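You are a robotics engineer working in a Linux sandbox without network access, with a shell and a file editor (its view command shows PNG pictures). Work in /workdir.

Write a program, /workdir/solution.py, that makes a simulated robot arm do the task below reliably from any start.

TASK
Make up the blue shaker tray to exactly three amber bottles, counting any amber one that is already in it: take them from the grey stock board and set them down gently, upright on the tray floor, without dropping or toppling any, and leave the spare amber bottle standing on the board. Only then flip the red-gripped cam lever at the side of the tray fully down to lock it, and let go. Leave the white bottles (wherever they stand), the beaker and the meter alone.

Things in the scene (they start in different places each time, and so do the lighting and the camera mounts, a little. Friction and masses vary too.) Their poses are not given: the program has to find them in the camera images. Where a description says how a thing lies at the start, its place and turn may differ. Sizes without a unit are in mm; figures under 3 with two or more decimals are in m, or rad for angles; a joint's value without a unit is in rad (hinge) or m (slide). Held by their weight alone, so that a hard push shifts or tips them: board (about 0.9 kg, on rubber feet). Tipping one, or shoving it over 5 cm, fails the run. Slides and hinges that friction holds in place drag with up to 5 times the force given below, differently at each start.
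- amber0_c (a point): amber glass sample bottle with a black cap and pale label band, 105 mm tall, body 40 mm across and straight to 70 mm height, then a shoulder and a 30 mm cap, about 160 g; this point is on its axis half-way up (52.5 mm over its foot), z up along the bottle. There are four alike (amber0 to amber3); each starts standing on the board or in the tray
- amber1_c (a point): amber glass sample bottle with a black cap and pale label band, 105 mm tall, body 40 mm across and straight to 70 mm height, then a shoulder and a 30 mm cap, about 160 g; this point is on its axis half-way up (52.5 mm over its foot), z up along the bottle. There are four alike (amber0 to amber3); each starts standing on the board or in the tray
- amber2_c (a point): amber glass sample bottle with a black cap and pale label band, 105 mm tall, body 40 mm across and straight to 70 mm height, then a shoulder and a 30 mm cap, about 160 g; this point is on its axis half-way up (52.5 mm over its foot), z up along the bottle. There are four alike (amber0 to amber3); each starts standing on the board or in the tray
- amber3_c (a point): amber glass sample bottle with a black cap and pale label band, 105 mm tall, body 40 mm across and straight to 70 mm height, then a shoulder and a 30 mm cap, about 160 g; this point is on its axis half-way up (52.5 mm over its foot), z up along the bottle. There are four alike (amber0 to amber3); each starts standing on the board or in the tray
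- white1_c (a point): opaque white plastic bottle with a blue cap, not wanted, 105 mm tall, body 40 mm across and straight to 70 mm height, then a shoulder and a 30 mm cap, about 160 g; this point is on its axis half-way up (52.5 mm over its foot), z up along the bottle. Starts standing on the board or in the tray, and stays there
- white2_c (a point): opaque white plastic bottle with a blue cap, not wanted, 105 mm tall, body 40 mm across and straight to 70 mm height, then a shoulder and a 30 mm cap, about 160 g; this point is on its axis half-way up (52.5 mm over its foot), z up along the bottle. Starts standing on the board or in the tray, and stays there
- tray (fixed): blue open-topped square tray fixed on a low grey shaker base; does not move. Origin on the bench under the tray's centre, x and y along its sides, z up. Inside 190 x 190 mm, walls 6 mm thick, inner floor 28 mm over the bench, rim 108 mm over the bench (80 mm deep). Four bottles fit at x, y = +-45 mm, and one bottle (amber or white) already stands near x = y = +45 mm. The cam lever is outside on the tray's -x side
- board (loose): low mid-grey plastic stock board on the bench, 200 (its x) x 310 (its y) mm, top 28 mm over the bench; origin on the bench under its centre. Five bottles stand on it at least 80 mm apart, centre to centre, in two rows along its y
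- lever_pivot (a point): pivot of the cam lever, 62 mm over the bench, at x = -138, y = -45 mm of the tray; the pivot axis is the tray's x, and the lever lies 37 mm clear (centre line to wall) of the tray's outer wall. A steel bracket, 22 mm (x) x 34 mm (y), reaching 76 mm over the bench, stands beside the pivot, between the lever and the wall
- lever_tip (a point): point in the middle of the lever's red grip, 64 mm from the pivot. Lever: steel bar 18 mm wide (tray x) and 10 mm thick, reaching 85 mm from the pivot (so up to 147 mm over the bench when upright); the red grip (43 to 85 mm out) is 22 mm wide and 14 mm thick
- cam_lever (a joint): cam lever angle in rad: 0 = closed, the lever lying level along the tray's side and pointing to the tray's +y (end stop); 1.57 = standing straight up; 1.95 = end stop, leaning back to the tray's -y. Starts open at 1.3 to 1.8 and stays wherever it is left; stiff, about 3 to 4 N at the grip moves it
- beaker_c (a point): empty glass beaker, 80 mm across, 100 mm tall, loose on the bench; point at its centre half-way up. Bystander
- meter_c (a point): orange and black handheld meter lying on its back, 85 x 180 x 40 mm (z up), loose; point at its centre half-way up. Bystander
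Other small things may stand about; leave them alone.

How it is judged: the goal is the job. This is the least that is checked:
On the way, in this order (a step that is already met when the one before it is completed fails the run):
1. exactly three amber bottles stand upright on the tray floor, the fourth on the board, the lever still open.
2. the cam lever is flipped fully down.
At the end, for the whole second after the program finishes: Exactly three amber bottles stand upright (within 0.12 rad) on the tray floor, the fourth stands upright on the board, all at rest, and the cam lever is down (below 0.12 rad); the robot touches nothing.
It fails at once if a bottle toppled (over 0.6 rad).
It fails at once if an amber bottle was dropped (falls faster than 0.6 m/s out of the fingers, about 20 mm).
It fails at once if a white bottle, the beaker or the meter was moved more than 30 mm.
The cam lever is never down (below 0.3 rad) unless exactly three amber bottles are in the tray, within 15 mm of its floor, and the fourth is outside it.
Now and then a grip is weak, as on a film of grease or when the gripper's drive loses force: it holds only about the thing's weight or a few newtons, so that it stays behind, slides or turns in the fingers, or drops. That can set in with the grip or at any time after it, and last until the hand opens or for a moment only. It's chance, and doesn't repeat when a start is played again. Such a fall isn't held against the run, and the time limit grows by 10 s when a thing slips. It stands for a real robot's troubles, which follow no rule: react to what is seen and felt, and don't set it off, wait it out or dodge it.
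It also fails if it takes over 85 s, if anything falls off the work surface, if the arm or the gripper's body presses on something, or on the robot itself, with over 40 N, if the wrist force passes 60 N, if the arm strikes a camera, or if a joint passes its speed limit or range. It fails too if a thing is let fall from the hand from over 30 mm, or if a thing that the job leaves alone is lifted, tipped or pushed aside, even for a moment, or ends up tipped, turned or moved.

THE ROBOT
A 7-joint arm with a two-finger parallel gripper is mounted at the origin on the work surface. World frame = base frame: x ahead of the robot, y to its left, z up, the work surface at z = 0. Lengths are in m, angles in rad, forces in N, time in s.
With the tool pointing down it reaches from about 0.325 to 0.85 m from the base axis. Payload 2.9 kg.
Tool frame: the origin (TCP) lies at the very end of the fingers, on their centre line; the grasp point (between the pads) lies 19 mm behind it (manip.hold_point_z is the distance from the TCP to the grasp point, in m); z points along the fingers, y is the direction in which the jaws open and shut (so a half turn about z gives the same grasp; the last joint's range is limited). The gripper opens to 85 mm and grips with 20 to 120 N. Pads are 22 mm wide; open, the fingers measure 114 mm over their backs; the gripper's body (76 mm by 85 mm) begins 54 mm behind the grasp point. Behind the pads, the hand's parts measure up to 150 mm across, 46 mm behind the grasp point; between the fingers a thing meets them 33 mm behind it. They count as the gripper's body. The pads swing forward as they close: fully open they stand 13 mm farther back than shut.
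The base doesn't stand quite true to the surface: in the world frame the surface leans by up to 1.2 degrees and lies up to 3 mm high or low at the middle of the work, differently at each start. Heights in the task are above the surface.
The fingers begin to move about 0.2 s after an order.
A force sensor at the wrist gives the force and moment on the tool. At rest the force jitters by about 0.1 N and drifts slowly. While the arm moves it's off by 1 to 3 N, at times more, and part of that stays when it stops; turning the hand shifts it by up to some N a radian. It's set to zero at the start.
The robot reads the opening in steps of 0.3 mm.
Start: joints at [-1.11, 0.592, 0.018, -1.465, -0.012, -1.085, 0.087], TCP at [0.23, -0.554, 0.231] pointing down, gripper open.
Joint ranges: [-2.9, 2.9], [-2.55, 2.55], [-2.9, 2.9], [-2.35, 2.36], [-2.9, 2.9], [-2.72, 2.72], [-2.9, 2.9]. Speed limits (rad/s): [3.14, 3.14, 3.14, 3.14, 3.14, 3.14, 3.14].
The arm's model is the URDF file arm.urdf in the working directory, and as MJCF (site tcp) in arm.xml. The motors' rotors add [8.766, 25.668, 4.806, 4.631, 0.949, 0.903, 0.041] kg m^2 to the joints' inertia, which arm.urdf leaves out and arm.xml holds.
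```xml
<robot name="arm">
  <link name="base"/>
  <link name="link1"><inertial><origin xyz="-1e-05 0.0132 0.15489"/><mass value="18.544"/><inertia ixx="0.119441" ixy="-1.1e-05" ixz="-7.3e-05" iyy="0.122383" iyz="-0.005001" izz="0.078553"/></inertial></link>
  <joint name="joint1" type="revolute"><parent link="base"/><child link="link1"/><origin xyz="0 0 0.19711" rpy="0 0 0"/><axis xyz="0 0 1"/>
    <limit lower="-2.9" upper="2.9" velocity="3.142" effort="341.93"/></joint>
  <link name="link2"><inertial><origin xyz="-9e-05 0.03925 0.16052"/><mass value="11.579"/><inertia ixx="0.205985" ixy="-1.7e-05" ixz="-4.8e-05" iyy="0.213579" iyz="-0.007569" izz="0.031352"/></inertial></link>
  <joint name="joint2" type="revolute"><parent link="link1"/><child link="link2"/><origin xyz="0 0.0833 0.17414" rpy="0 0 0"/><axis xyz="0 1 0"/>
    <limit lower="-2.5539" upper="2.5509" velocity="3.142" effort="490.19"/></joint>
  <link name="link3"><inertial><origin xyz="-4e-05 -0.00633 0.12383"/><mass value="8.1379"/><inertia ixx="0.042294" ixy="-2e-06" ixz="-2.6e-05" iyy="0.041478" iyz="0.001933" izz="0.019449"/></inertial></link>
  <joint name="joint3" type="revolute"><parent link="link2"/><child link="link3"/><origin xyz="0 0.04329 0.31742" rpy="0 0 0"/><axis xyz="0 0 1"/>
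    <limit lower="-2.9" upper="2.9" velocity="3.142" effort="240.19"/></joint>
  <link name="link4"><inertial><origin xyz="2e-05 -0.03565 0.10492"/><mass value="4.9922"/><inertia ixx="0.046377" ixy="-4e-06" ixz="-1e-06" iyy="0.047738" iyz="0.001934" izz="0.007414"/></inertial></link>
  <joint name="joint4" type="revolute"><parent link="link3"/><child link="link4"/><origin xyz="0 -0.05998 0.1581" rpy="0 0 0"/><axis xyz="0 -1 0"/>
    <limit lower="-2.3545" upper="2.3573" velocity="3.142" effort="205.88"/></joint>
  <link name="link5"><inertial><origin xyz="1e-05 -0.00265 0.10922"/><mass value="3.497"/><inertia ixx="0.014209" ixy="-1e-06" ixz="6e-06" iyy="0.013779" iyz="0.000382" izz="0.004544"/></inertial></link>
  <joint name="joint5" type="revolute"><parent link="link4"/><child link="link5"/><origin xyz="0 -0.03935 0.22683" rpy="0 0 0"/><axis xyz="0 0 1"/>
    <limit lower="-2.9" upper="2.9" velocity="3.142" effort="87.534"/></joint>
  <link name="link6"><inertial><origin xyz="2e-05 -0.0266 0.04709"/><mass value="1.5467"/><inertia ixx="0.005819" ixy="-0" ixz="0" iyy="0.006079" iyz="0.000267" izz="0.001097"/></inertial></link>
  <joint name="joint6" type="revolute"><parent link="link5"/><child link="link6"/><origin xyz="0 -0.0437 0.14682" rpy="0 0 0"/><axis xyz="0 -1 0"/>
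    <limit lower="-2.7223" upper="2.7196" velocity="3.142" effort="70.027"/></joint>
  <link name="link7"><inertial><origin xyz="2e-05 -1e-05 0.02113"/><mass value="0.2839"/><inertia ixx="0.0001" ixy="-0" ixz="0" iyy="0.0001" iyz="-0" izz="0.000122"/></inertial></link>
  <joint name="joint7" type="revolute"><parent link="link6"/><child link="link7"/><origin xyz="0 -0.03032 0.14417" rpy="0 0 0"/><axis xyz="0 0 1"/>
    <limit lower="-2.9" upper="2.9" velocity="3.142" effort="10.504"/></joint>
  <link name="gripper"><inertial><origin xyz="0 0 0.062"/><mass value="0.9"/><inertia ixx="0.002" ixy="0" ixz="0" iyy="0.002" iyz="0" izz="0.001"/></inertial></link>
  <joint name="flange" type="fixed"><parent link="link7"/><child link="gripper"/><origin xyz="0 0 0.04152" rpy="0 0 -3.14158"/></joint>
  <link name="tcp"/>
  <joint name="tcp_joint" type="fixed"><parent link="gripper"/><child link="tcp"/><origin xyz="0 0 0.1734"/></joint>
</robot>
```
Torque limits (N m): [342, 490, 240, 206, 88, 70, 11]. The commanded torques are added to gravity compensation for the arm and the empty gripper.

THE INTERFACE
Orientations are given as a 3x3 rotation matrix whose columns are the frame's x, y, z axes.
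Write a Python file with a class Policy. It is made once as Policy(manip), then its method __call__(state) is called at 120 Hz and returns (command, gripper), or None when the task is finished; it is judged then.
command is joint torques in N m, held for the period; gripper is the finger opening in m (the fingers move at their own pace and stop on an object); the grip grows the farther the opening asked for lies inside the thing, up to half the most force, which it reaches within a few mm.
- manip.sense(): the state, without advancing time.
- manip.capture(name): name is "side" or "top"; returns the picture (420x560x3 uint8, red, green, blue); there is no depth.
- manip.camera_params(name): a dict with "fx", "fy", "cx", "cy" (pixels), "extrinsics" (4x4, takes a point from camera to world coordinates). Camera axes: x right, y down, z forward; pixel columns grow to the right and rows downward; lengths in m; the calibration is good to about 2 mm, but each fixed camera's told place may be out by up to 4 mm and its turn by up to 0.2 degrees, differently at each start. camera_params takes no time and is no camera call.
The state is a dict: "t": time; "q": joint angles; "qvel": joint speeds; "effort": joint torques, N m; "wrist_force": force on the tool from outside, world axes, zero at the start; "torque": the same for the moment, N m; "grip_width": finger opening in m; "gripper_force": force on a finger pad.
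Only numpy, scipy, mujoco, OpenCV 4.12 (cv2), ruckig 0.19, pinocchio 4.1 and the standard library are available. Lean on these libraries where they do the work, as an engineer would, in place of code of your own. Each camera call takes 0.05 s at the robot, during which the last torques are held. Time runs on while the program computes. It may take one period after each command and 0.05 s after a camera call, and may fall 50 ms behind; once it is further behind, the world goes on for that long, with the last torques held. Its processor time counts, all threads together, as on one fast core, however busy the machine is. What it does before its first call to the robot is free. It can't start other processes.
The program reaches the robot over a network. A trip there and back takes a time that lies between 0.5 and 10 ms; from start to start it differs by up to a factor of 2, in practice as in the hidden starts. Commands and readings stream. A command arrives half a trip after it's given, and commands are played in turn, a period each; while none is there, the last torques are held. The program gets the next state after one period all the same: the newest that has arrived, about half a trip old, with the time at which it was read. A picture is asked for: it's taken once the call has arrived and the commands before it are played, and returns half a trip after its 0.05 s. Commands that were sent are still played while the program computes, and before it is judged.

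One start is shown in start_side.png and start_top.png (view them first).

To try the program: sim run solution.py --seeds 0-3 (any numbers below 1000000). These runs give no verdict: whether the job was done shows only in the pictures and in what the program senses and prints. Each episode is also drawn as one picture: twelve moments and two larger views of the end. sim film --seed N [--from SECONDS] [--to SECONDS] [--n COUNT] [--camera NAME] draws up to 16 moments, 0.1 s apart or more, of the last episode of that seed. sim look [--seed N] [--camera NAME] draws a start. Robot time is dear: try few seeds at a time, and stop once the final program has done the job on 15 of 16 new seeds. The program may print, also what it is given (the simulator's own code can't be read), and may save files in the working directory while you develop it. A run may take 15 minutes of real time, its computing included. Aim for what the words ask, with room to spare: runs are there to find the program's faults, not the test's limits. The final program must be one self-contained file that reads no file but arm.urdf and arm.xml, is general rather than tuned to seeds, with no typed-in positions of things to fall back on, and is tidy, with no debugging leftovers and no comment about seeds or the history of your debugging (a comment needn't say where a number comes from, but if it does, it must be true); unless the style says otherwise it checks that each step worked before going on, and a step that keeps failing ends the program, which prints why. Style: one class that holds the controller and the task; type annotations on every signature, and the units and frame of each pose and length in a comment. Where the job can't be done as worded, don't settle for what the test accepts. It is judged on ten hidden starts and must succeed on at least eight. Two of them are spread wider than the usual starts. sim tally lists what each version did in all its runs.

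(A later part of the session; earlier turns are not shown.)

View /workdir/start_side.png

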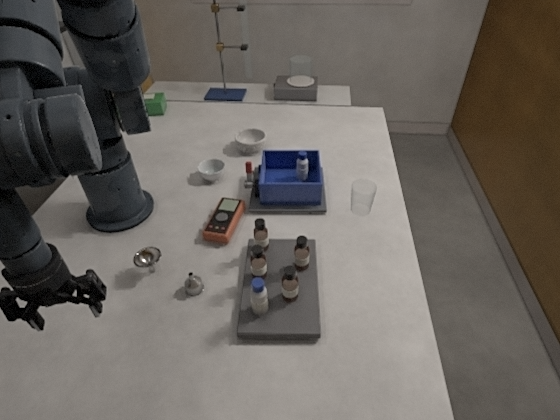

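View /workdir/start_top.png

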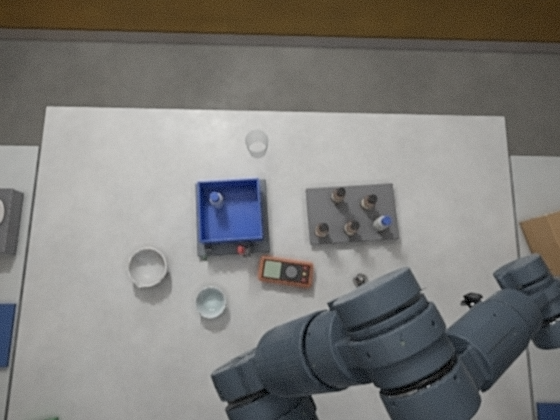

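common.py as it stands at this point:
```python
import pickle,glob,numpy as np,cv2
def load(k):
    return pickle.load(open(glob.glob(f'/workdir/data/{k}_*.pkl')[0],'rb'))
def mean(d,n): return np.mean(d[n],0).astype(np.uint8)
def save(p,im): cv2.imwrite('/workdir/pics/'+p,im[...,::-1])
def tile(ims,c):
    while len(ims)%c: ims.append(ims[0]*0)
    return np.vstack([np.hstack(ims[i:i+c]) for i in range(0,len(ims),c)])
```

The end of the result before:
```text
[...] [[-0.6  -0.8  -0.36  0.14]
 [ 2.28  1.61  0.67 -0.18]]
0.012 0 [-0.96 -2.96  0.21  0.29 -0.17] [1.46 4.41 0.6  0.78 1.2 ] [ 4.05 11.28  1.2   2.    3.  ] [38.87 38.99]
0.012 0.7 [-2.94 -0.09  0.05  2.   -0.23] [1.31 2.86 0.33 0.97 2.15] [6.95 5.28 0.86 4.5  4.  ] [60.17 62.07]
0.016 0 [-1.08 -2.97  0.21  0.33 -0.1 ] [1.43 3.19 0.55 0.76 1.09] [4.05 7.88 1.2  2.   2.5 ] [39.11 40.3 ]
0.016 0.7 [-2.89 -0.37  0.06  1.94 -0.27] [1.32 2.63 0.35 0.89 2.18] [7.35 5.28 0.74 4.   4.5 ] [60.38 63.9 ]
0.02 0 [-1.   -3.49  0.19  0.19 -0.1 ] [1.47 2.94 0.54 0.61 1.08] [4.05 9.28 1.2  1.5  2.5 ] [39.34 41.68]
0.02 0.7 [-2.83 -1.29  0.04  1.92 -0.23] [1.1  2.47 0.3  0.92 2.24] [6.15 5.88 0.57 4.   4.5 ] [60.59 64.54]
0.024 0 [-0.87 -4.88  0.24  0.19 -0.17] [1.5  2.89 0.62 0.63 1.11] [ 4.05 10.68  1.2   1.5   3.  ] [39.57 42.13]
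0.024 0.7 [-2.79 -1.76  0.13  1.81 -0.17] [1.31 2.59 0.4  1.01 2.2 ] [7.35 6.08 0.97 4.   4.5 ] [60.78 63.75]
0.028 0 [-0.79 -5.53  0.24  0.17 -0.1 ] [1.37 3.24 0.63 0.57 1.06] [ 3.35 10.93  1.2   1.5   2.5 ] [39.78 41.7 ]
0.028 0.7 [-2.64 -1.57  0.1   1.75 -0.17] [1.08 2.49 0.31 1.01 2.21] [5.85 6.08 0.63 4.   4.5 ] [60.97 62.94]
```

```bash
cd /workdir; cat > solution.py <<'E'
"""Make the shaker tray up to three amber bottles, then lock its cam lever.

Units: m, rad, N, s.  Frames:
  base   the robot's world frame.
  bench  z up, z = 0 on the work surface; the base frame, less the base's lean.
  tray, board, bottle  origin on the bench under the thing's centre, z up.
A planar pose is (x, y, yaw) in the bench frame.  A hand pose is (x, y, z, yaw)
in the bench frame: the TCP with the fingers pointing down, yaw being the
heading of the line along which the jaws close.
"""
from __future__ import annotations

from collections.abc import Callable, Generator, Sequence
from typing import Any

import cv2
import mujoco
import numpy as np
from ruckig import InputParameter, Ruckig, Trajectory
from scipy.spatial.transform import Rotation

Array = np.ndarray
View = dict[str, Array]          # "image", "projection" (bench -> pixel), "eye" (bench, m)
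Steps = Generator[None, None, Any]  # yields once per control period

DT = 1 / 120                     # s, control period
UP = np.array([0.0, 0.0, 1.0])
REACH = (0.325, 0.85)            # m from the base axis

# Scene sizes, m.  Heights are over the bench unless said otherwise.
FLOOR = 0.028                    # the board's top and the tray's floor
RIM = 0.108
TRAY_FOOT = 0.018                # where the blue walls meet the shaker base
TRAY_INNER, TRAY_OUTER = 0.095, 0.101   # half widths
BOARD_HALF = (0.100, 0.155)      # half sizes along the board's x and y
BODY_RADIUS, CAP_RADIUS = 0.020, 0.015
BOTTLE_HEIGHT, CAP_BOTTOM = 0.105, 0.083  # over the bottle's foot
LABEL = (0.018, 0.048)           # edges of the label band, over the bottle's foot
PIVOT = np.array([-0.138, -0.045, 0.062])  # lever pivot, tray frame
GRIP_HALF_THICKNESS = 0.007      # of the lever's red grip
LEVER_BACK_STOP = 1.95           # rad
BOTTLES, AMBERS, WANTED = 6, 4, 3

# Hand geometry and working heights (TCP over the bench), m.
FINGER_THICKNESS = 0.0145
OPENING, SQUEEZE = 0.058, 0.016  # openings asked for beside and on a cap
GRASP_Z = FLOOR + CAP_BOTTOM + 0.003
CLEAR_Z = FLOOR + BOTTLE_HEIGHT + 0.040   # the empty hand clears bottles and lever
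SAG = 0.020                      # how far a cap can slide before it leaves the pads
CARRY_Z = GRASP_Z + BOTTLE_HEIGHT + SAG + 0.005
SLOT_RANGE = 0.056               # bottles are set down within +- this of the tray's centre
PUSH_RADIUS = 0.066              # from the pivot to where the fingertip bears on the lever

# Motion limits: speed (m/s), acceleration (m/s^2).
FAST, CAREFUL = (0.60, 1.6), (0.25, 0.8)
BANDWIDTH = 20.0                 # rad/s, joint servo
FRICTION = np.zeros(7)           # N m, fed forward


class Policy:
    """Joint servo, perception and task sequence; the sequence runs as a generator."""

    def __init__(self, manip: Any) -> None:
        self.manip = manip
        self.model = mujoco.MjModel.from_xml_path("arm.xml")
        self.model.opt.gravity[:] = 0.0
        self.data = mujoco.MjData(self.model)
        self.tcp = self.model.site("tcp").id
        self.state: dict[str, Any] = {}
        self.bench = np.eye(4)           # takes bench coordinates to base coordinates
        self.servo_on = False
        self.q_ref = np.zeros(7)         # rad
        self.v_ref = np.zeros(7)         # rad/s
        self.a_ref = np.zeros(7)         # rad/s^2
        self.integral = np.zeros(7)      # N m
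        self.opening = 0.085             # m, asked of the gripper
        self.force = np.zeros(3)         # N, smoothed wrist force, bench axes
        self.hand = np.zeros(4)          # commanded hand pose
        self.park = np.zeros(4)          # hand pose from which the arm hides nothing
        self.tray = np.zeros(3)          # planar pose
        self.board = np.zeros(3)         # planar pose
        self.views: dict[str, View] = {}
        self.bottles: list[dict[str, Any]] = []  # "xy" (bench, m), "amber", "in_tray"
        self.steps = self._task()

    def __call__(self, state: dict[str, Any]) -> tuple[Array, float] | None:
        self.state = state
        self.force += 0.4 * (self.bench[:3, :3].T @ state["wrist_force"] - self.force)
        try:
            next(self.steps)
        except StopIteration:
            return None
        except RuntimeError as why:
            print(f"Stopped: {why}")
            return None
        return (self._servo() if self.servo_on else np.zeros(7)), self.opening

    # ------------------------------------------------------------------ task

    def _task(self) -> Steps:
        yield from self._level()
        self._look()
        self._find_fixtures()
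        self._find_bottles()
        yield from self._wait(0.1)
        while self._count(in_tray=True) < WANTED:
            if not (yield from self._transfer()):
                raise RuntimeError("lost")
        yield from self._travel(self.park)
        yield from self._wait(0.2)
        self._look()
        self._find_bottles()
        yield from self._wait(0.1)
        yield from self._push_lever()
        yield from self._travel(self.park)
        yield from self._wait(0.2)
        self._look()
        print(self._lever_angle(self.tray))

    def _count(self, in_tray: bool) -> int:
        return sum(b["amber"] and b["in_tray"] == in_tray for b in self.bottles)

    def _transfer(self) -> Steps:
        """Move one amber bottle from the board to the tray; returns whether it arrived."""
        slot = self._free_slot()
        bottle = min((b for b in self.bottles if b["amber"] and not b["in_tray"]),
                     key=lambda b: np.linalg.norm(b["xy"] - slot))
        others = np.array([b["xy"] for b in self.bottles if b is not bottle])
        pick_yaw = self._jaw_heading(bottle["xy"], others, self.hand[3])
        place_yaw = self._jaw_heading(slot, others, pick_yaw)

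        self.opening = OPENING
        yield from self._travel([*bottle["xy"], CLEAR_Z, pick_yaw])
        if (yield from self._move_z(GRASP_Z, (0.10, 0.6), self._contact(8.0))):
            return False
        yield from self._wait(0.15)
        yield from self._set_fingers(SQUEEZE)
        if not self._holding():
            return False
        yield from self._move_z(CARRY_Z, CAREFUL)
        yield from self._move([*slot, CARRY_Z, place_yaw], CAREFUL)
        yield from self._move_z(GRASP_Z + SAG + 0.003, CAREFUL)
        yield from self._wait(0.15)
        touched = self._contact(4.0)
        if not (yield from self._move_z(GRASP_Z + 0.003, (0.025, 0.3), touched)):
            yield from self._move_z(GRASP_Z - 0.006, (0.008, 0.3), touched)
        if not self._holding():
            return False
        yield from self._set_fingers(OPENING)
        yield from self._move_z(CLEAR_Z, CAREFUL)
        bottle.update(xy=slot, in_tray=True)
        return True

    def _holding(self) -> bool:
        return abs(self.state["grip_width"] - 2 * CAP_RADIUS) < 0.005

    def _free_slot(self) -> Array:
        """The place in the tray (bench xy, m) with most room to walls and bottles."""
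        axis = np.linspace(-SLOT_RANGE, SLOT_RANGE, 29)
        local = self._grid(axis, axis, [0.0])
        slots = self._place(self.tray, local)[:, :2]
        room = 1.8 * (TRAY_INNER - BODY_RADIUS - np.abs(local).max(axis=1))
        for bottle in self.bottles:
            gap = np.linalg.norm(slots - bottle["xy"], axis=1) - 2 * BODY_RADIUS
            room = np.minimum(room, gap)
        corner = np.abs(local[:, :2]).min(axis=1)
        return slots[np.argmax(room + 0.5 * corner)]

    def _jaw_heading(self, xy: Array, others: Array, near: float) -> float:
        """Hand yaw at bench point xy that keeps the open fingers clear of the other bottles."""
        neutral = self.park[3] + np.arctan2(xy[1], xy[0]) - np.arctan2(self.park[1], self.park[0])
        yaws = neutral + np.linspace(-2.0, 2.0, 81)
        along = (OPENING / 2 + FINGER_THICKNESS) * np.c_[np.cos(yaws), np.sin(yaws)]
        backs = xy + np.stack([along, -along], axis=1)
        room = np.linalg.norm(backs[:, :, None] - others, axis=-1).min(axis=(1, 2))
        return float(yaws[np.argmax(np.minimum(room, 0.065) - 0.003 * np.abs(yaws - near))])

    def _push_lever(self) -> Steps:
        """Sweep the lever down with the shut fingertips and press it on to its stop."""
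        def fingertip(angle: float) -> Array:
            along, across = np.array([np.cos(angle), np.sin(angle)]), np.array([-np.sin(angle), np.cos(angle)])
            y, z = PUSH_RADIUS * along + GRIP_HALF_THICKNESS * across
            return np.r_[self._place(self.tray, (PIVOT + [0, y - FINGER_THICKNESS, z])[None])[0], yaw]

        pivot = self._place(self.tray, PIVOT[None])[0]
        neutral = self.park[3] + np.arctan2(pivot[1], pivot[0]) - np.arctan2(self.park[1], self.park[0])
        yaw = neutral + (self.tray[2] - neutral) % np.pi - np.pi / 2
        first, last = LEVER_BACK_STOP + 0.3, 0.2
        start = fingertip(first)
        self.opening = 0.0
        yield from self._travel([*start[:2], CLEAR_Z, yaw])
        zero = self.force.copy()
        yield from self._move(start, (0.10, 0.6), self._contact(10.0))
        sweep = (first - last) * PUSH_RADIUS
        yield from self._follow(lambda s: fingertip(first + s * (last - first)), sweep, (0.06, 0.3),
                                lambda: np.linalg.norm(self.force - zero) > 40.0)
        yield from self._move_z(PIVOT[2], (0.010, 0.3), lambda: self.force[2] - zero[2] > 28.0)
        print("lever", self.hand, self._measured_z())
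        yield from self._move_z(CLEAR_Z, CAREFUL)

    # ---------------------------------------------------------------- motion

    def _level(self) -> Steps:
        """Find the bench frame from the direction of gravity in the resting joint torques."""
        efforts = []
        for _ in range(14):
            yield
            efforts.append(self.state["effort"])
        self.q_ref = np.array(self.state["q"])
        self.data.qpos[:], self.data.qvel[:] = self.q_ref, 0.0
        columns = []
        for axis in np.eye(3):
            self.model.opt.gravity[:] = axis
            mujoco.mj_forward(self.model, self.data)
            columns.append(self.data.qfrc_bias.copy())
        self.model.opt.gravity[:] = 0.0
        gravity = np.linalg.lstsq(np.transpose(columns), np.mean(efforts[6:], axis=0), rcond=None)[0]
        lean = Rotation.align_vectors([-gravity], [UP])[0].as_matrix()
        middle = np.array([np.mean(REACH), 0.0, 0.0])
        self.bench[:3, :3], self.bench[:3, 3] = lean, middle - lean @ middle
        position, axes = self._tcp_pose(self.q_ref)
        self.hand = np.r_[position, np.arctan2(axes[1, 1], axes[0, 1])]
        self.park = self.hand.copy()
        self.skew = Rotation.from_matrix(axes @ self._down(self.hand[3]).T).as_rotvec()
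        self.servo_on = True

    @staticmethod
    def _down(yaw: float) -> Array:
        """Tool axes in the bench frame for fingers pointing down and jaws along yaw."""
        c, s = np.cos(yaw), np.sin(yaw)
        return np.array([[-s, c, 0.0], [c, s, 0.0], [0.0, 0.0, -1.0]])

    def _tcp_pose(self, q: Array) -> tuple[Array, Array]:
        """TCP position (m) and axes in the bench frame."""
        self.data.qpos[:] = q
        mujoco.mj_kinematics(self.model, self.data)
        back = self.bench[:3, :3].T
        return (back @ (self.data.site_xpos[self.tcp] - self.bench[:3, 3]),
                back @ self.data.site_xmat[self.tcp].reshape(3, 3))

    def _measured_z(self) -> float:
        return float(self._tcp_pose(self.state["q"])[0][2])

    def _aim(self, hand: Array) -> None:
        """Advance the joint reference by one period, to the given hand pose."""
        self.hand = hand
        self.skew *= 0.97
        goal = Rotation.from_rotvec(self.skew).as_matrix() @ self._down(hand[3])
        q, jacobian, lean = self.q_ref.copy(), np.zeros((6, 7)), self.bench[:3, :3]
        free = [0, 1, 3, 4, 5, 6]        # the upper arm's roll stays as it started
        for _ in range(2):
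            position, axes = self._tcp_pose(q)
            mujoco.mj_comPos(self.model, self.data)
            mujoco.mj_jacSite(self.model, self.data, jacobian[:3], jacobian[3:], self.tcp)
            turn = Rotation.from_matrix(goal @ axes.T).as_rotvec()
            q[free] += np.linalg.solve(jacobian[:, free], np.r_[lean @ (hand[:3] - position), lean @ turn])
        speed = (q - self.q_ref) / DT
        self.a_ref = np.clip((speed - self.v_ref) / DT, -8.0, 8.0)
        self.q_ref, self.v_ref = q, speed

    def _servo(self) -> Array:
        """Computed-torque control with an integral term; joint torques in N m."""
        q, speed = self.state["q"], self.state["qvel"]
        self.data.qpos[:], self.data.qvel[:] = q, self.v_ref
        mujoco.mj_forward(self.model, self.data)
        error = self.q_ref - q
        wanted = self.a_ref + BANDWIDTH ** 2 * error + 1.6 * BANDWIDTH * (self.v_ref - speed)
        torque, drift = np.zeros(7), np.zeros(7)
        mujoco.mj_mulM(self.model, self.data, torque, wanted)
        mujoco.mj_mulM(self.model, self.data, drift, BANDWIDTH ** 3 / 5 * error)
        self.integral += DT * drift
        return torque + self.integral + self.data.qfrc_bias + FRICTION * np.tanh(self.v_ref / 0.01)

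    def _wait(self, seconds: float) -> Steps:
        for _ in range(round(seconds / DT)):
            self._aim(self.hand)
            yield

    def _follow(self, path: Callable[[float], Array], length: float, limits: tuple[float, float],
                stop: Callable[[], bool] | None = None) -> Steps:
        """Run along path(0..1) -> hand pose, of the given length (m); returns whether stop fired."""
        if length < 1e-6:
            return False
        request, profile = InputParameter(1), Trajectory(1)
        request.target_position = [length]
        request.max_velocity, request.max_acceleration = [limits[0]], [limits[1]]
        request.max_jerk = [8.0 * limits[1]]
        Ruckig(1).calculate(request, profile)
        for time in np.arange(DT, profile.duration + DT, DT):
            if stop and stop():
                return True
            self._aim(path(profile.at_time(min(time, profile.duration))[0][0] / length))
            yield
        return False

    def _move(self, goal: Sequence[float], limits: tuple[float, float],
              stop: Callable[[], bool] | None = None) -> Steps:
        """Straight move to a hand pose; returns whether stop fired."""
        start, step = self.hand, np.asarray(goal) - self.hand
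        length = max(np.linalg.norm(step[:3]), 0.25 * abs(step[3]))
        return (yield from self._follow(lambda s: start + s * step, length, limits, stop))

    def _move_z(self, z: float, limits: tuple[float, float],
                stop: Callable[[], bool] | None = None) -> Steps:
        return (yield from self._move([*self.hand[:2], z, self.hand[3]], limits, stop))

    def _travel(self, goal: Sequence[float]) -> Steps:
        """Swing the empty hand about the base to a hand pose, arching over the scene."""
        def polar(hand: Sequence[float]) -> Array:
            return np.array([np.hypot(hand[0], hand[1]), np.arctan2(hand[1], hand[0]), hand[2], hand[3]])

        def path(s: float) -> Array:
            radius, bearing, z, yaw = start + s * step
            return np.array([radius * np.cos(bearing), radius * np.sin(bearing),
                             z + 0.3 * length * s * (1 - s), yaw])

        start = polar(self.hand)
        step = polar(goal) - start
        length = max(np.linalg.norm(step[:3] * [1.0, start[0] + step[0] / 2, 1.0]),
                     0.35 * abs(step[3] - step[1]))
        yield from self._follow(path, length, FAST)
        yield from self._wait(0.15)

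    def _contact(self, threshold: float) -> Callable[[], bool]:
        """A test for an upward wrist force that has grown by threshold (N) from now."""
        zero = self.force[2]
        return lambda: self.force[2] - zero > threshold

    def _set_fingers(self, opening: float) -> Steps:
        """Ease the fingers to an opening (m) and let them come to rest."""
        for self.opening in np.linspace(self.opening, opening, 60):
            yield from self._wait(DT)
        yield from self._wait(0.35)

    # ------------------------------------------------------------ perception

    def _look(self) -> None:
        """Take both pictures, as (brightness, redness, blueness) relative to the bench's colour."""
        mix = np.array([[0.299, 0.587, 0.114], [1.0, -1.0, 0.0], [-0.5, -0.5, 1.0]], np.float32)
        for name in ("top", "side"):
            image = np.mean([self.manip.capture(name) for _ in range(2)], axis=0, dtype=np.float32)
            rows, columns = image.shape[:2]
            centre = image[rows // 4:-rows // 4:4, columns // 4:-columns // 4:4]
            lens = self.manip.camera_params(name)
            inner = np.array([[lens["fx"], 0, lens["cx"]], [0, lens["fy"], lens["cy"]], [0, 0, 1]])
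            pose = np.linalg.inv(self.bench) @ lens["extrinsics"]
            self.views[name] = {"image": cv2.transform(image / np.median(centre, axis=(0, 1)), mix),
                                "projection": inner @ np.linalg.inv(pose)[:3], "eye": pose[:3, 3]}

    @staticmethod
    def _grid(*axes: Sequence[float]) -> Array:
        return np.stack(np.meshgrid(*axes, indexing="ij"), axis=-1).reshape(-1, len(axes))

    @staticmethod
    def _place(poses: Array, points: Array) -> Array:
        """Points (M, 3) of a thing at planar poses (..., 3), in the bench frame: (..., M, 3), m."""
        c, s = np.cos(poses[..., 2:]), np.sin(poses[..., 2:])
        x = poses[..., :1] + c * points[:, 0] - s * points[:, 1]
        y = poses[..., 1:2] + s * points[:, 0] + c * points[:, 1]
        return np.stack([x, y, np.broadcast_to(points[:, 2], x.shape)], axis=-1)

    def _pixels(self, name: str, points: Array) -> Array:
        projection = self.views[name]["projection"]
        scaled = points @ projection[:, :3].T + projection[:, 3]
        return scaled[..., :2] / scaled[..., 2:]

    def _read(self, name: str, pixels: Array) -> Array:
        """Colours (N, M, 3) at pixels (N, M, 2)."""
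        return cv2.remap(self.views[name]["image"], pixels.astype(np.float32), None,
                         cv2.INTER_LINEAR, borderMode=cv2.BORDER_REPLICATE)

    def _colours(self, name: str, poses: Array, points: Array) -> Array:
        """Colours (N, M, 3) seen at points (M, 3) of a thing at planar poses (N, 3)."""
        return self._read(name, self._pixels(name, self._place(poses, points)))

    @staticmethod
    def _soften(contrast: Array) -> Array:
        """Compress contrasts, so that a whole faint outline beats a short strong edge."""
        return np.sign(contrast) * (np.sqrt(np.abs(contrast) + 0.02) - np.sqrt(0.02))

    def _climb(self, score: Callable[[Array], Array], guess: Array, steps: Sequence[float]) -> Array:
        """Coarse-to-fine grid search for the highest score within about three steps of guess."""
        for scale in (1.0, 0.3, 0.1):
            trials = guess + self._grid(*[np.arange(-3, 4) * scale * step for step in steps])
            guess = trials[np.argmax(score(trials))]
        return guess

    def _blend(self, xy: Array, parallax: Array) -> Array:
        """Best bench xy (m) from the top camera's xy and the side camera's offset from it.

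        The side camera is as good as the top one across its line of sight, and poorer along it.
        """
        sight = xy - self.views["side"]["eye"][:2]
        sight /= np.linalg.norm(sight)
        return xy + 0.55 * parallax - 0.30 * (parallax @ sight) * sight

    def _find_fixtures(self) -> None:
        """Locate the tray and the board."""
        rough = self._rough_tray()
        top = self._fit_tray("top", rough, (0.003, 0.003, 0.015))
        side = self._fit_tray("side", top, (0.004, 0.007, 0.003))
        self.parallax = (side - top)[:2]
        turns = [top + [0.0, 0.0, k * np.pi / 2] for k in range(4)]
        self.tray_seen = max(turns, key=lambda pose: self._lever_angle(pose)[1])
        self.tray = np.r_[self._blend(top[:2], self.parallax), self.tray_seen[2]]

        poses = self._grid(np.arange(*REACH, 0.016), np.arange(-REACH[1], REACH[1], 0.016), [0.0])
        poses = poses[(np.linalg.norm(poses[:, :2] - top[:2], axis=1) > TRAY_OUTER + BOARD_HALF[0])
                      & (np.linalg.norm(poses, axis=1) < REACH[1])]
        yaws = np.arange(-np.pi / 2, np.pi / 2, 0.11)
        scores = np.array([self._board_score(poses + [0.0, 0.0, yaw], 0.014) for yaw in yaws])
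        yaw, index = np.unravel_index(np.argmax(scores), scores.shape)
        self.board = self._climb(lambda trials: self._board_score(trials, 0.004),
                                 poses[index] + [0.0, 0.0, yaws[yaw]], (0.004, 0.004, 0.025))

    def _rough_tray(self) -> Array:
        """Planar pose, up to quarter turns, of the blue patch that best matches the rim's size."""
        view = self.views["top"]
        blue = view["image"][..., 2] > 0.3 * view["image"][..., 0] + 0.03
        contours, _ = cv2.findContours(blue.astype(np.uint8), cv2.RETR_EXTERNAL, cv2.CHAIN_APPROX_SIMPLE)
        to_rim = np.linalg.inv(view["projection"] @ [[1, 0, 0], [0, 1, 0], [0, 0, RIM], [0, 0, 1]])
        best, misfit = None, 0.06
        for contour in contours:
            centre, size, degrees = cv2.minAreaRect(cv2.perspectiveTransform(contour.astype(np.float32), to_rim))
            error = np.abs(np.subtract(size, 2 * TRAY_OUTER)).max()
            if error < misfit:
                best, misfit = np.array([*centre, (np.radians(degrees) + np.pi / 4) % (np.pi / 2) - np.pi / 4]), error
        if best is None:
            raise RuntimeError("the tray is not in sight")
        return best

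    def _fit_tray(self, name: str, guess: Array, steps: Sequence[float]) -> Array:
        """Planar pose at which the tray's silhouette lies on the edges of the blue patch."""
        sides = (-TRAY_OUTER, TRAY_OUTER)
        corners = self._grid(sides, sides, (TRAY_FOOT, RIM))
        pixels = self._pixels(name, self._place(guess, corners))
        tails = cv2.convexHull(pixels.astype(np.float32), returnPoints=False)[:, 0]
        heads = np.roll(tails, -1)
        points = np.linspace(corners[tails], corners[heads], 16)[1:-1].reshape(-1, 3)
        normals = np.tile((pixels[heads] - pixels[tails])[:, ::-1] * [1, -1], (14, 1))
        lengths = np.linalg.norm(normals, axis=1)
        outward = 0.8 * normals / lengths[:, None]

        def score(poses: Array) -> Array:
            edge = self._pixels(name, self._place(poses, points))
            step = self._read(name, edge - outward) - self._read(name, edge + outward)
            return self._soften(np.linalg.norm(step * [1, 1, 2], axis=-1) * (step[..., 2] > 0)) @ lengths

        return self._climb(score, guess, steps)

    def _board_score(self, poses: Array, margin: float) -> Array:
        """How much brighter it is margin (m) outside the board's edge than inside, per pose."""
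        t, one = np.linspace(-0.9, 0.9, 10), np.ones(10)
        outward = np.repeat([[1, 0, 0], [-1, 0, 0], [0, 1, 0], [0, -1, 0]], 10, axis=0)
        edge = np.c_[np.r_[one, -one, t, t] * BOARD_HALF[0], np.r_[t, t, one, -one] * BOARD_HALF[1],
                     np.full(40, FLOOR)]
        step = (self._colours("top", poses, edge + margin * outward)
                - self._colours("top", poses, edge - margin * outward))[..., 0]
        return self._soften(np.clip(step, -0.2, 0.2)).mean(axis=1)

    def _lever_angle(self, tray: Array) -> tuple[float, float]:
        """Lever angle (rad) that best explains the red grip, and its redness, for a tray pose."""
        angles = np.linspace(0.0, LEVER_BACK_STOP, 40)
        radii = np.linspace(0.048, 0.080, 5)
        grip = PIVOT + (np.c_[0 * angles, np.cos(angles), np.sin(angles)][:, None] * radii[:, None]).reshape(-1, 3)
        redness = np.zeros(len(angles))
        for name, pose in (("top", tray), ("side", tray + [*self.parallax, 0.0])):
            colour = self._colours(name, pose[None], grip).reshape(len(angles), -1, 3)
            redness += np.maximum(colour[..., 1] - np.abs(colour[..., 2] + colour[..., 1] / 2), 0.0).mean(axis=1)
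        return float(angles[np.argmax(redness)]), float(redness.max())

    @staticmethod
    def _arc(radius: float, height: float, degrees: Sequence[float]) -> Array:
        """Points on a bottle, m: x towards the camera, height over its foot."""
        angles = np.radians(degrees)
        return np.c_[radius * np.cos(angles), radius * np.sin(angles), np.full(len(angles), height)]

    def _on_bottle(self, name: str, xy: Array, points: Array) -> Array:
        """Colours (N, M, 3) at points (M, 3) of bottles standing at bench xy (N, 2)."""
        sight = self.views[name]["eye"][:2] - xy
        return self._colours(name, np.c_[xy, np.arctan2(sight[:, 1], sight[:, 0])], points + FLOOR * UP)

    def _outline_score(self, name: str, xy: Array) -> Array:
        """Edge contrast along the outline of a bottle standing at each bench xy (N, 2)."""
        def outline(grow: float) -> Array:
            cap, body, near = CAP_RADIUS - 0.0005 + grow, BODY_RADIUS + grow, np.arange(-80, 81, 20)
            if name == "top":
                arcs = [(cap, BOTTLE_HEIGHT, np.arange(0, 360, 15))] + [(body, z, near) for z in LABEL]
            else:
                arcs = ([(cap, BOTTLE_HEIGHT, near + 180), (cap, CAP_BOTTOM, near)]
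                        + [(body, z, near[2:-2]) for z in LABEL]
                        + [(cap, z, (-90, 90)) for z in np.linspace(0.085, 0.103, 5)]
                        + [(body, z, (-90, 90)) for z in np.linspace(0.020, 0.068, 8)])
            return np.vstack([self._arc(*arc) for arc in arcs])

        step = self._on_bottle(name, xy, outline(0.002)) - self._on_bottle(name, xy, outline(-0.002))
        return self._soften(np.linalg.norm(step * [1.0, 1.5, 1.5], axis=-1)).mean(axis=1)

    def _hue(self, name: str, xy: Array, points: Array) -> Array:
        """Median (redness, blueness) per brightness over points of bottles at bench xy: (N, 2)."""
        colour = self._on_bottle(name, xy, points)
        return np.median(colour[..., 1:] / (colour[..., :1] + 0.1), axis=1)

    def _cap_blueness(self, xy: Array) -> Array:
        return self._hue("top", xy, self._arc(0.007, BOTTLE_HEIGHT, np.arange(0, 360, 45)))[:, 1]

    def _bottle_score(self, xy: Array, in_tray: bool) -> Array:
        """Evidence from colour and outline for a bottle standing at each bench xy (N, 2)."""
        shoulder = self._hue("top", xy, self._arc(0.0165, 0.055, np.arange(-75, 76, 25)))
        around = self._hue("top", xy, self._arc(0.038, 0.060, np.arange(0, 360, 30)))
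        if in_tray:
            colour = 0.5 * (around[:, 1] - shoulder[:, 1])
        else:
            flank = self._hue("side", xy + self.parallax, self._arc(0.019, 0.067, (-40, -20, 0, 20, 40)))
            amber = 3.0 * np.sqrt(np.maximum(shoulder[:, 0] - around[:, 0], 0) * (np.maximum(flank[:, 0], 0) + 0.02))
            colour = np.maximum(amber, 0.7 * (self._cap_blueness(xy) - np.maximum(around[:, 1], 0)))
        return (np.minimum(colour, 0.3) + self._outline_score("top", xy)
                + 0.7 * self._outline_score("side", xy + self.parallax))

    def _find_bottles(self) -> None:
        """List the bottles standing in the tray and on the board."""
        found = []
        for pose, half, in_tray in ((self.tray_seen, (0.075, 0.075), True), (self.board, np.subtract(BOARD_HALF, 0.01), False)):
            places = self._place(pose, self._grid(*[np.arange(-h, h, 0.003) for h in half], [0.0]))[:, :2]
            scores = self._bottle_score(places, in_tray)
            for _ in range(BOTTLES):
                best = np.argmax(scores)
                found.append((scores[best], places[best], in_tray))
                scores[np.linalg.norm(places - places[best], axis=1) < 0.045] = -1.0
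        found.sort(key=lambda entry: -entry[0])
        self.scores = [(round(float(f[0]), 2), f[2]) for f in found[:8]]
        found = found[:BOTTLES]
        offsets = [self._climb(lambda xy: self._outline_score("side", xy), place + self.parallax, (0.002, 0.003))
                   - self._climb(lambda xy: self._outline_score("top", xy), place, (0.0015, 0.0015))
                   for _, place, _ in found]
        parallax = np.median(offsets, axis=0)
        self.bottles = []
        for _, place, in_tray in found:
            seen = self._climb(lambda xy: self._outline_score("top", xy) + self._outline_score("side", xy + parallax),
                               place, (0.002, 0.002))
            self.bottles.append({"xy": self._blend(seen, parallax), "in_tray": in_tray,
                                 "amber": bool(self._cap_blueness(seen[None])[0] < 0.29)})
E
cat > wrap.txt <<'E'


import pickle, os, glob, sys
_Base = Policy
class _Rec:
    def __init__(s, m, log): s.m, s.log = m, log
    def capture(s, n):
        im = s.m.capture(n); s.log['pics'].append((n, im)); return im
    def camera_params(s, n):
        p = s.m.camera_params(n); s.log[n + '_p'] = p; return p
class Policy(_Base):
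    def __init__(self, manip):
        self.log = {'pics': [], 'rows': [], 'surveys': []}
        super().__init__(_Rec(manip, self.log))
        self.file = '/workdir/logs/%d.pkl' % len(glob.glob('/workdir/logs/*.pkl'))
        np.set_printoptions(precision=1, suppress=True, linewidth=200)
    def _find_bottles(self, *a, **k):
        before = [dict(b) for b in self.bottles]
        r = super()._find_bottles(*a, **k)
        self.log['surveys'].append(([dict(b) for b in self.bottles], before))
        print('t %.1f' % self.state['t'], ' '.join(('A' if b['amber'] else 'W') + ('t' if b['in_tray'] else 'b') +
            (str(min((b['xy'] - c['xy'] for c in before), key=np.linalg.norm) * 1e3) if before else '') for b in self.bottles))
        return r
    def __call__(self, s):
        out = super().__call__(s)
        g, name = self.steps, []
        while g is not None and g.gi_frame is not None:
            name.append('%s:%d' % (g.gi_code.co_name, g.gi_frame.f_lineno)); g = g.gi_yieldfrom
        if out is not None:
            self.log['rows'].append(dict(s, qr=self.q_ref.copy(), vr=self.v_ref.copy(), hand=self.hand.copy(), tau=out[0], op=out[1], I=self.integral.copy(), name=name, f=self.force.copy()))
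        else:
            self.log.update(bench=self.bench, tray=self.tray, board=self.board)
            pickle.dump(self.log, open(self.file, 'wb')); print('log', self.file)
        return out
E
cat > go.sh <<'E'
cd /workdir; mkdir -p logs; cat solution.py wrap.txt > dev.py; sim run dev.py --seeds $1
E
cat > off.py <<'E'
from common import *
import solution as S, p1, time
np.set_printoptions(precision=1,suppress=True,linewidth=200)
class M:
    def __init__(s,d): s.d=d;s.i=0
    def capture(s,n): s.i+=1;return s.d[n][s.i%3]
    def camera_params(s,n): return s.d[n+'_p']
for k in range(24):
    d=load(k);p=S.Policy(M(d));p.bench=p1.bench(d['state']);t=time.process_time()
    p._look();p._find_fixtures();t1=time.process_time();p._find_bottles()
    print(k,p.tray*[1e3,1e3,57.3],np.round(p._lever_angle(p.tray_seen),2).tolist(),p.scores[4:],''.join(('A' if b['amber'] else 'W') + ('t ' if b['in_tray'] else 'b ') for b in p.bottles),'%.2f %.2f'%(t1-t,time.process_time()-t1))
E
python off.py
```

```text
0 [531.9 283.8  -7.6] [1.4, 0.52] [(0.59, False), (0.59, False), (0.34, True), (0.26, True)] Wb Wb At Ab Ab Ab  0.19 0.17
1 [ 567.7 -254.1    7.2] [1.45, 0.56] [(0.73, False), (0.66, False), (0.25, True), (0.23, False)] Ab At Wb Wb Ab Ab  0.18 0.16
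2 [ 561.5 -293.9    1.7] [1.65, 0.69] [(0.57, False), (0.56, False), (0.27, False), (0.24, True)] Wt Wb Ab Ab Ab Ab  0.18 0.15
3 [598.4 255.7  -6.9] [1.5, 0.44] [(0.7, False), (0.66, True), (0.34, True), (0.27, False)] Wb Wb Ab Ab Ab At  0.18 0.16
4 [574.5 166.5  -7.2] [1.5, 0.53] [(0.68, False), (0.67, False), (0.23, True), (0.2, False)] Wb Ab Wb At Ab Ab  0.19 0.16
5 [ 537.5 -102.3   -3.4] [1.7, 0.6] [(0.54, False), (0.46, False), (0.27, False), (0.26, True)] At Wb Wb Ab Ab Ab  0.18 0.16
6 [527.8 276.5  -1.5] [1.7, 0.54] [(0.65, False), (0.57, True), (0.23, False), (0.21, True)] Wb Ab Ab Ab Ab Wt  0.19 0.16
7 [ 540.9 -263.     5. ] [1.35, 0.41] [(0.56, False), (0.5, False), (0.26, True), (0.22, False)] Wb At Wb Ab Ab Ab  0.19 0.18
8 [579.5 236.8   4.6] [1.5, 0.65] [(0.66, True), (0.64, False), (0.23, False), (0.22, True)] Wb Ab Wb Ab At Ab  0.17 0.16
9 [ 596.5 -292.4   -4.2] [1.6, 0.74] [(0.64, False), (0.49, False), (0.35, True), (0.31, True)] Wb At Ab Wb Ab Ab  0.17 0.16
10 [ 569.2 -139.9   -6.5] [1.8, 0.74] [(0.71, False), (0.68, False), (0.26, False), (0.26, True)] Wb Wb At Ab Ab Ab  0.17 0.16
11 [552.5 278.1  -6. ] [1.3, 0.38] [(0.61, False), (0.6, False), (0.22, False), (0.19, True)] Wb Wb Ab At Ab Ab  0.16 0.16
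12 [608.9  95.9  -7.9] [1.55, 0.41] [(0.7, True), (0.66, False), (0.3, True), (0.23, False)] Wb Wb Ab Ab At Ab  0.22 0.19
13 [ 603.2 -199.7   -4.8] [1.35, 0.61] [(0.54, False), (0.52, False), (0.3, True), (0.28, False)] At Wb Wb Ab Ab Ab  0.19 0.16
14 [ 573.1 -306.3    6.9] [1.65, 0.71] [(0.69, False), (0.66, False), (0.42, True), (0.3, True)] Wb Wb Ab At Ab Ab  0.18 0.16
15 [491.1 263.8  -8.1] [1.6, 0.59] [(0.55, False), (0.49, False), (0.35, False), (0.22, True)] Wb Wb At Ab Ab Ab  0.19 0.17
16 [549.8 162.1  -2.2] [1.45, 0.47] [(0.57, False), (0.56, False), (0.26, False), (0.23, True)] Wb Wb Ab At Ab Ab  0.19 0.16
17 [ 546.2 -188.    -2.8] [1.6, 0.74] [(0.73, False), (0.69, False), (0.28, True), (0.26, False)] Wb Wb At Ab Ab Ab  0.19 0.16
18 [ 578.5 -266.9   -7.5] [1.6, 0.69] [(0.55, False), (0.55, False), (0.34, True), (0.27, False)] Wb Wt Ab Ab Ab Ab  0.18 0.16
19 [ 571.2 -233.9   -7.3] [1.5, 0.53] [(0.66, False), (0.66, False), (0.26, True), (0.24, False)] At Wb Wb Ab Ab Ab  0.18 0.16
20 [ 534.4 -336.4    0.9] [1.55, 0.69] [(0.71, False), (0.69, True), (0.29, False), (0.28, True)] Wb Wb Ab Ab Ab At  0.19 0.16
21 [560.9 300.8  -7.7] [1.65, 0.43] [(0.53, False), (0.48, True), (0.27, False), (0.23, True)] Wb Ab Ab Ab Ab Wt  0.19 0.16
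22 [578.5 -97.9   1.9] [1.65, 0.55] [(0.46, False), (0.4, False), (0.29, False), (0.23, True)] Wt Wb Ab Ab Ab Ab  0.20 0.18
23 [551.5 183.8  -6.7] [1.55, 0.63] [(0.64, False), (0.63, False), (0.32, True), (0.3, False)] Wt Wb Ab Ab Ab Ab  0.22 0.18
```

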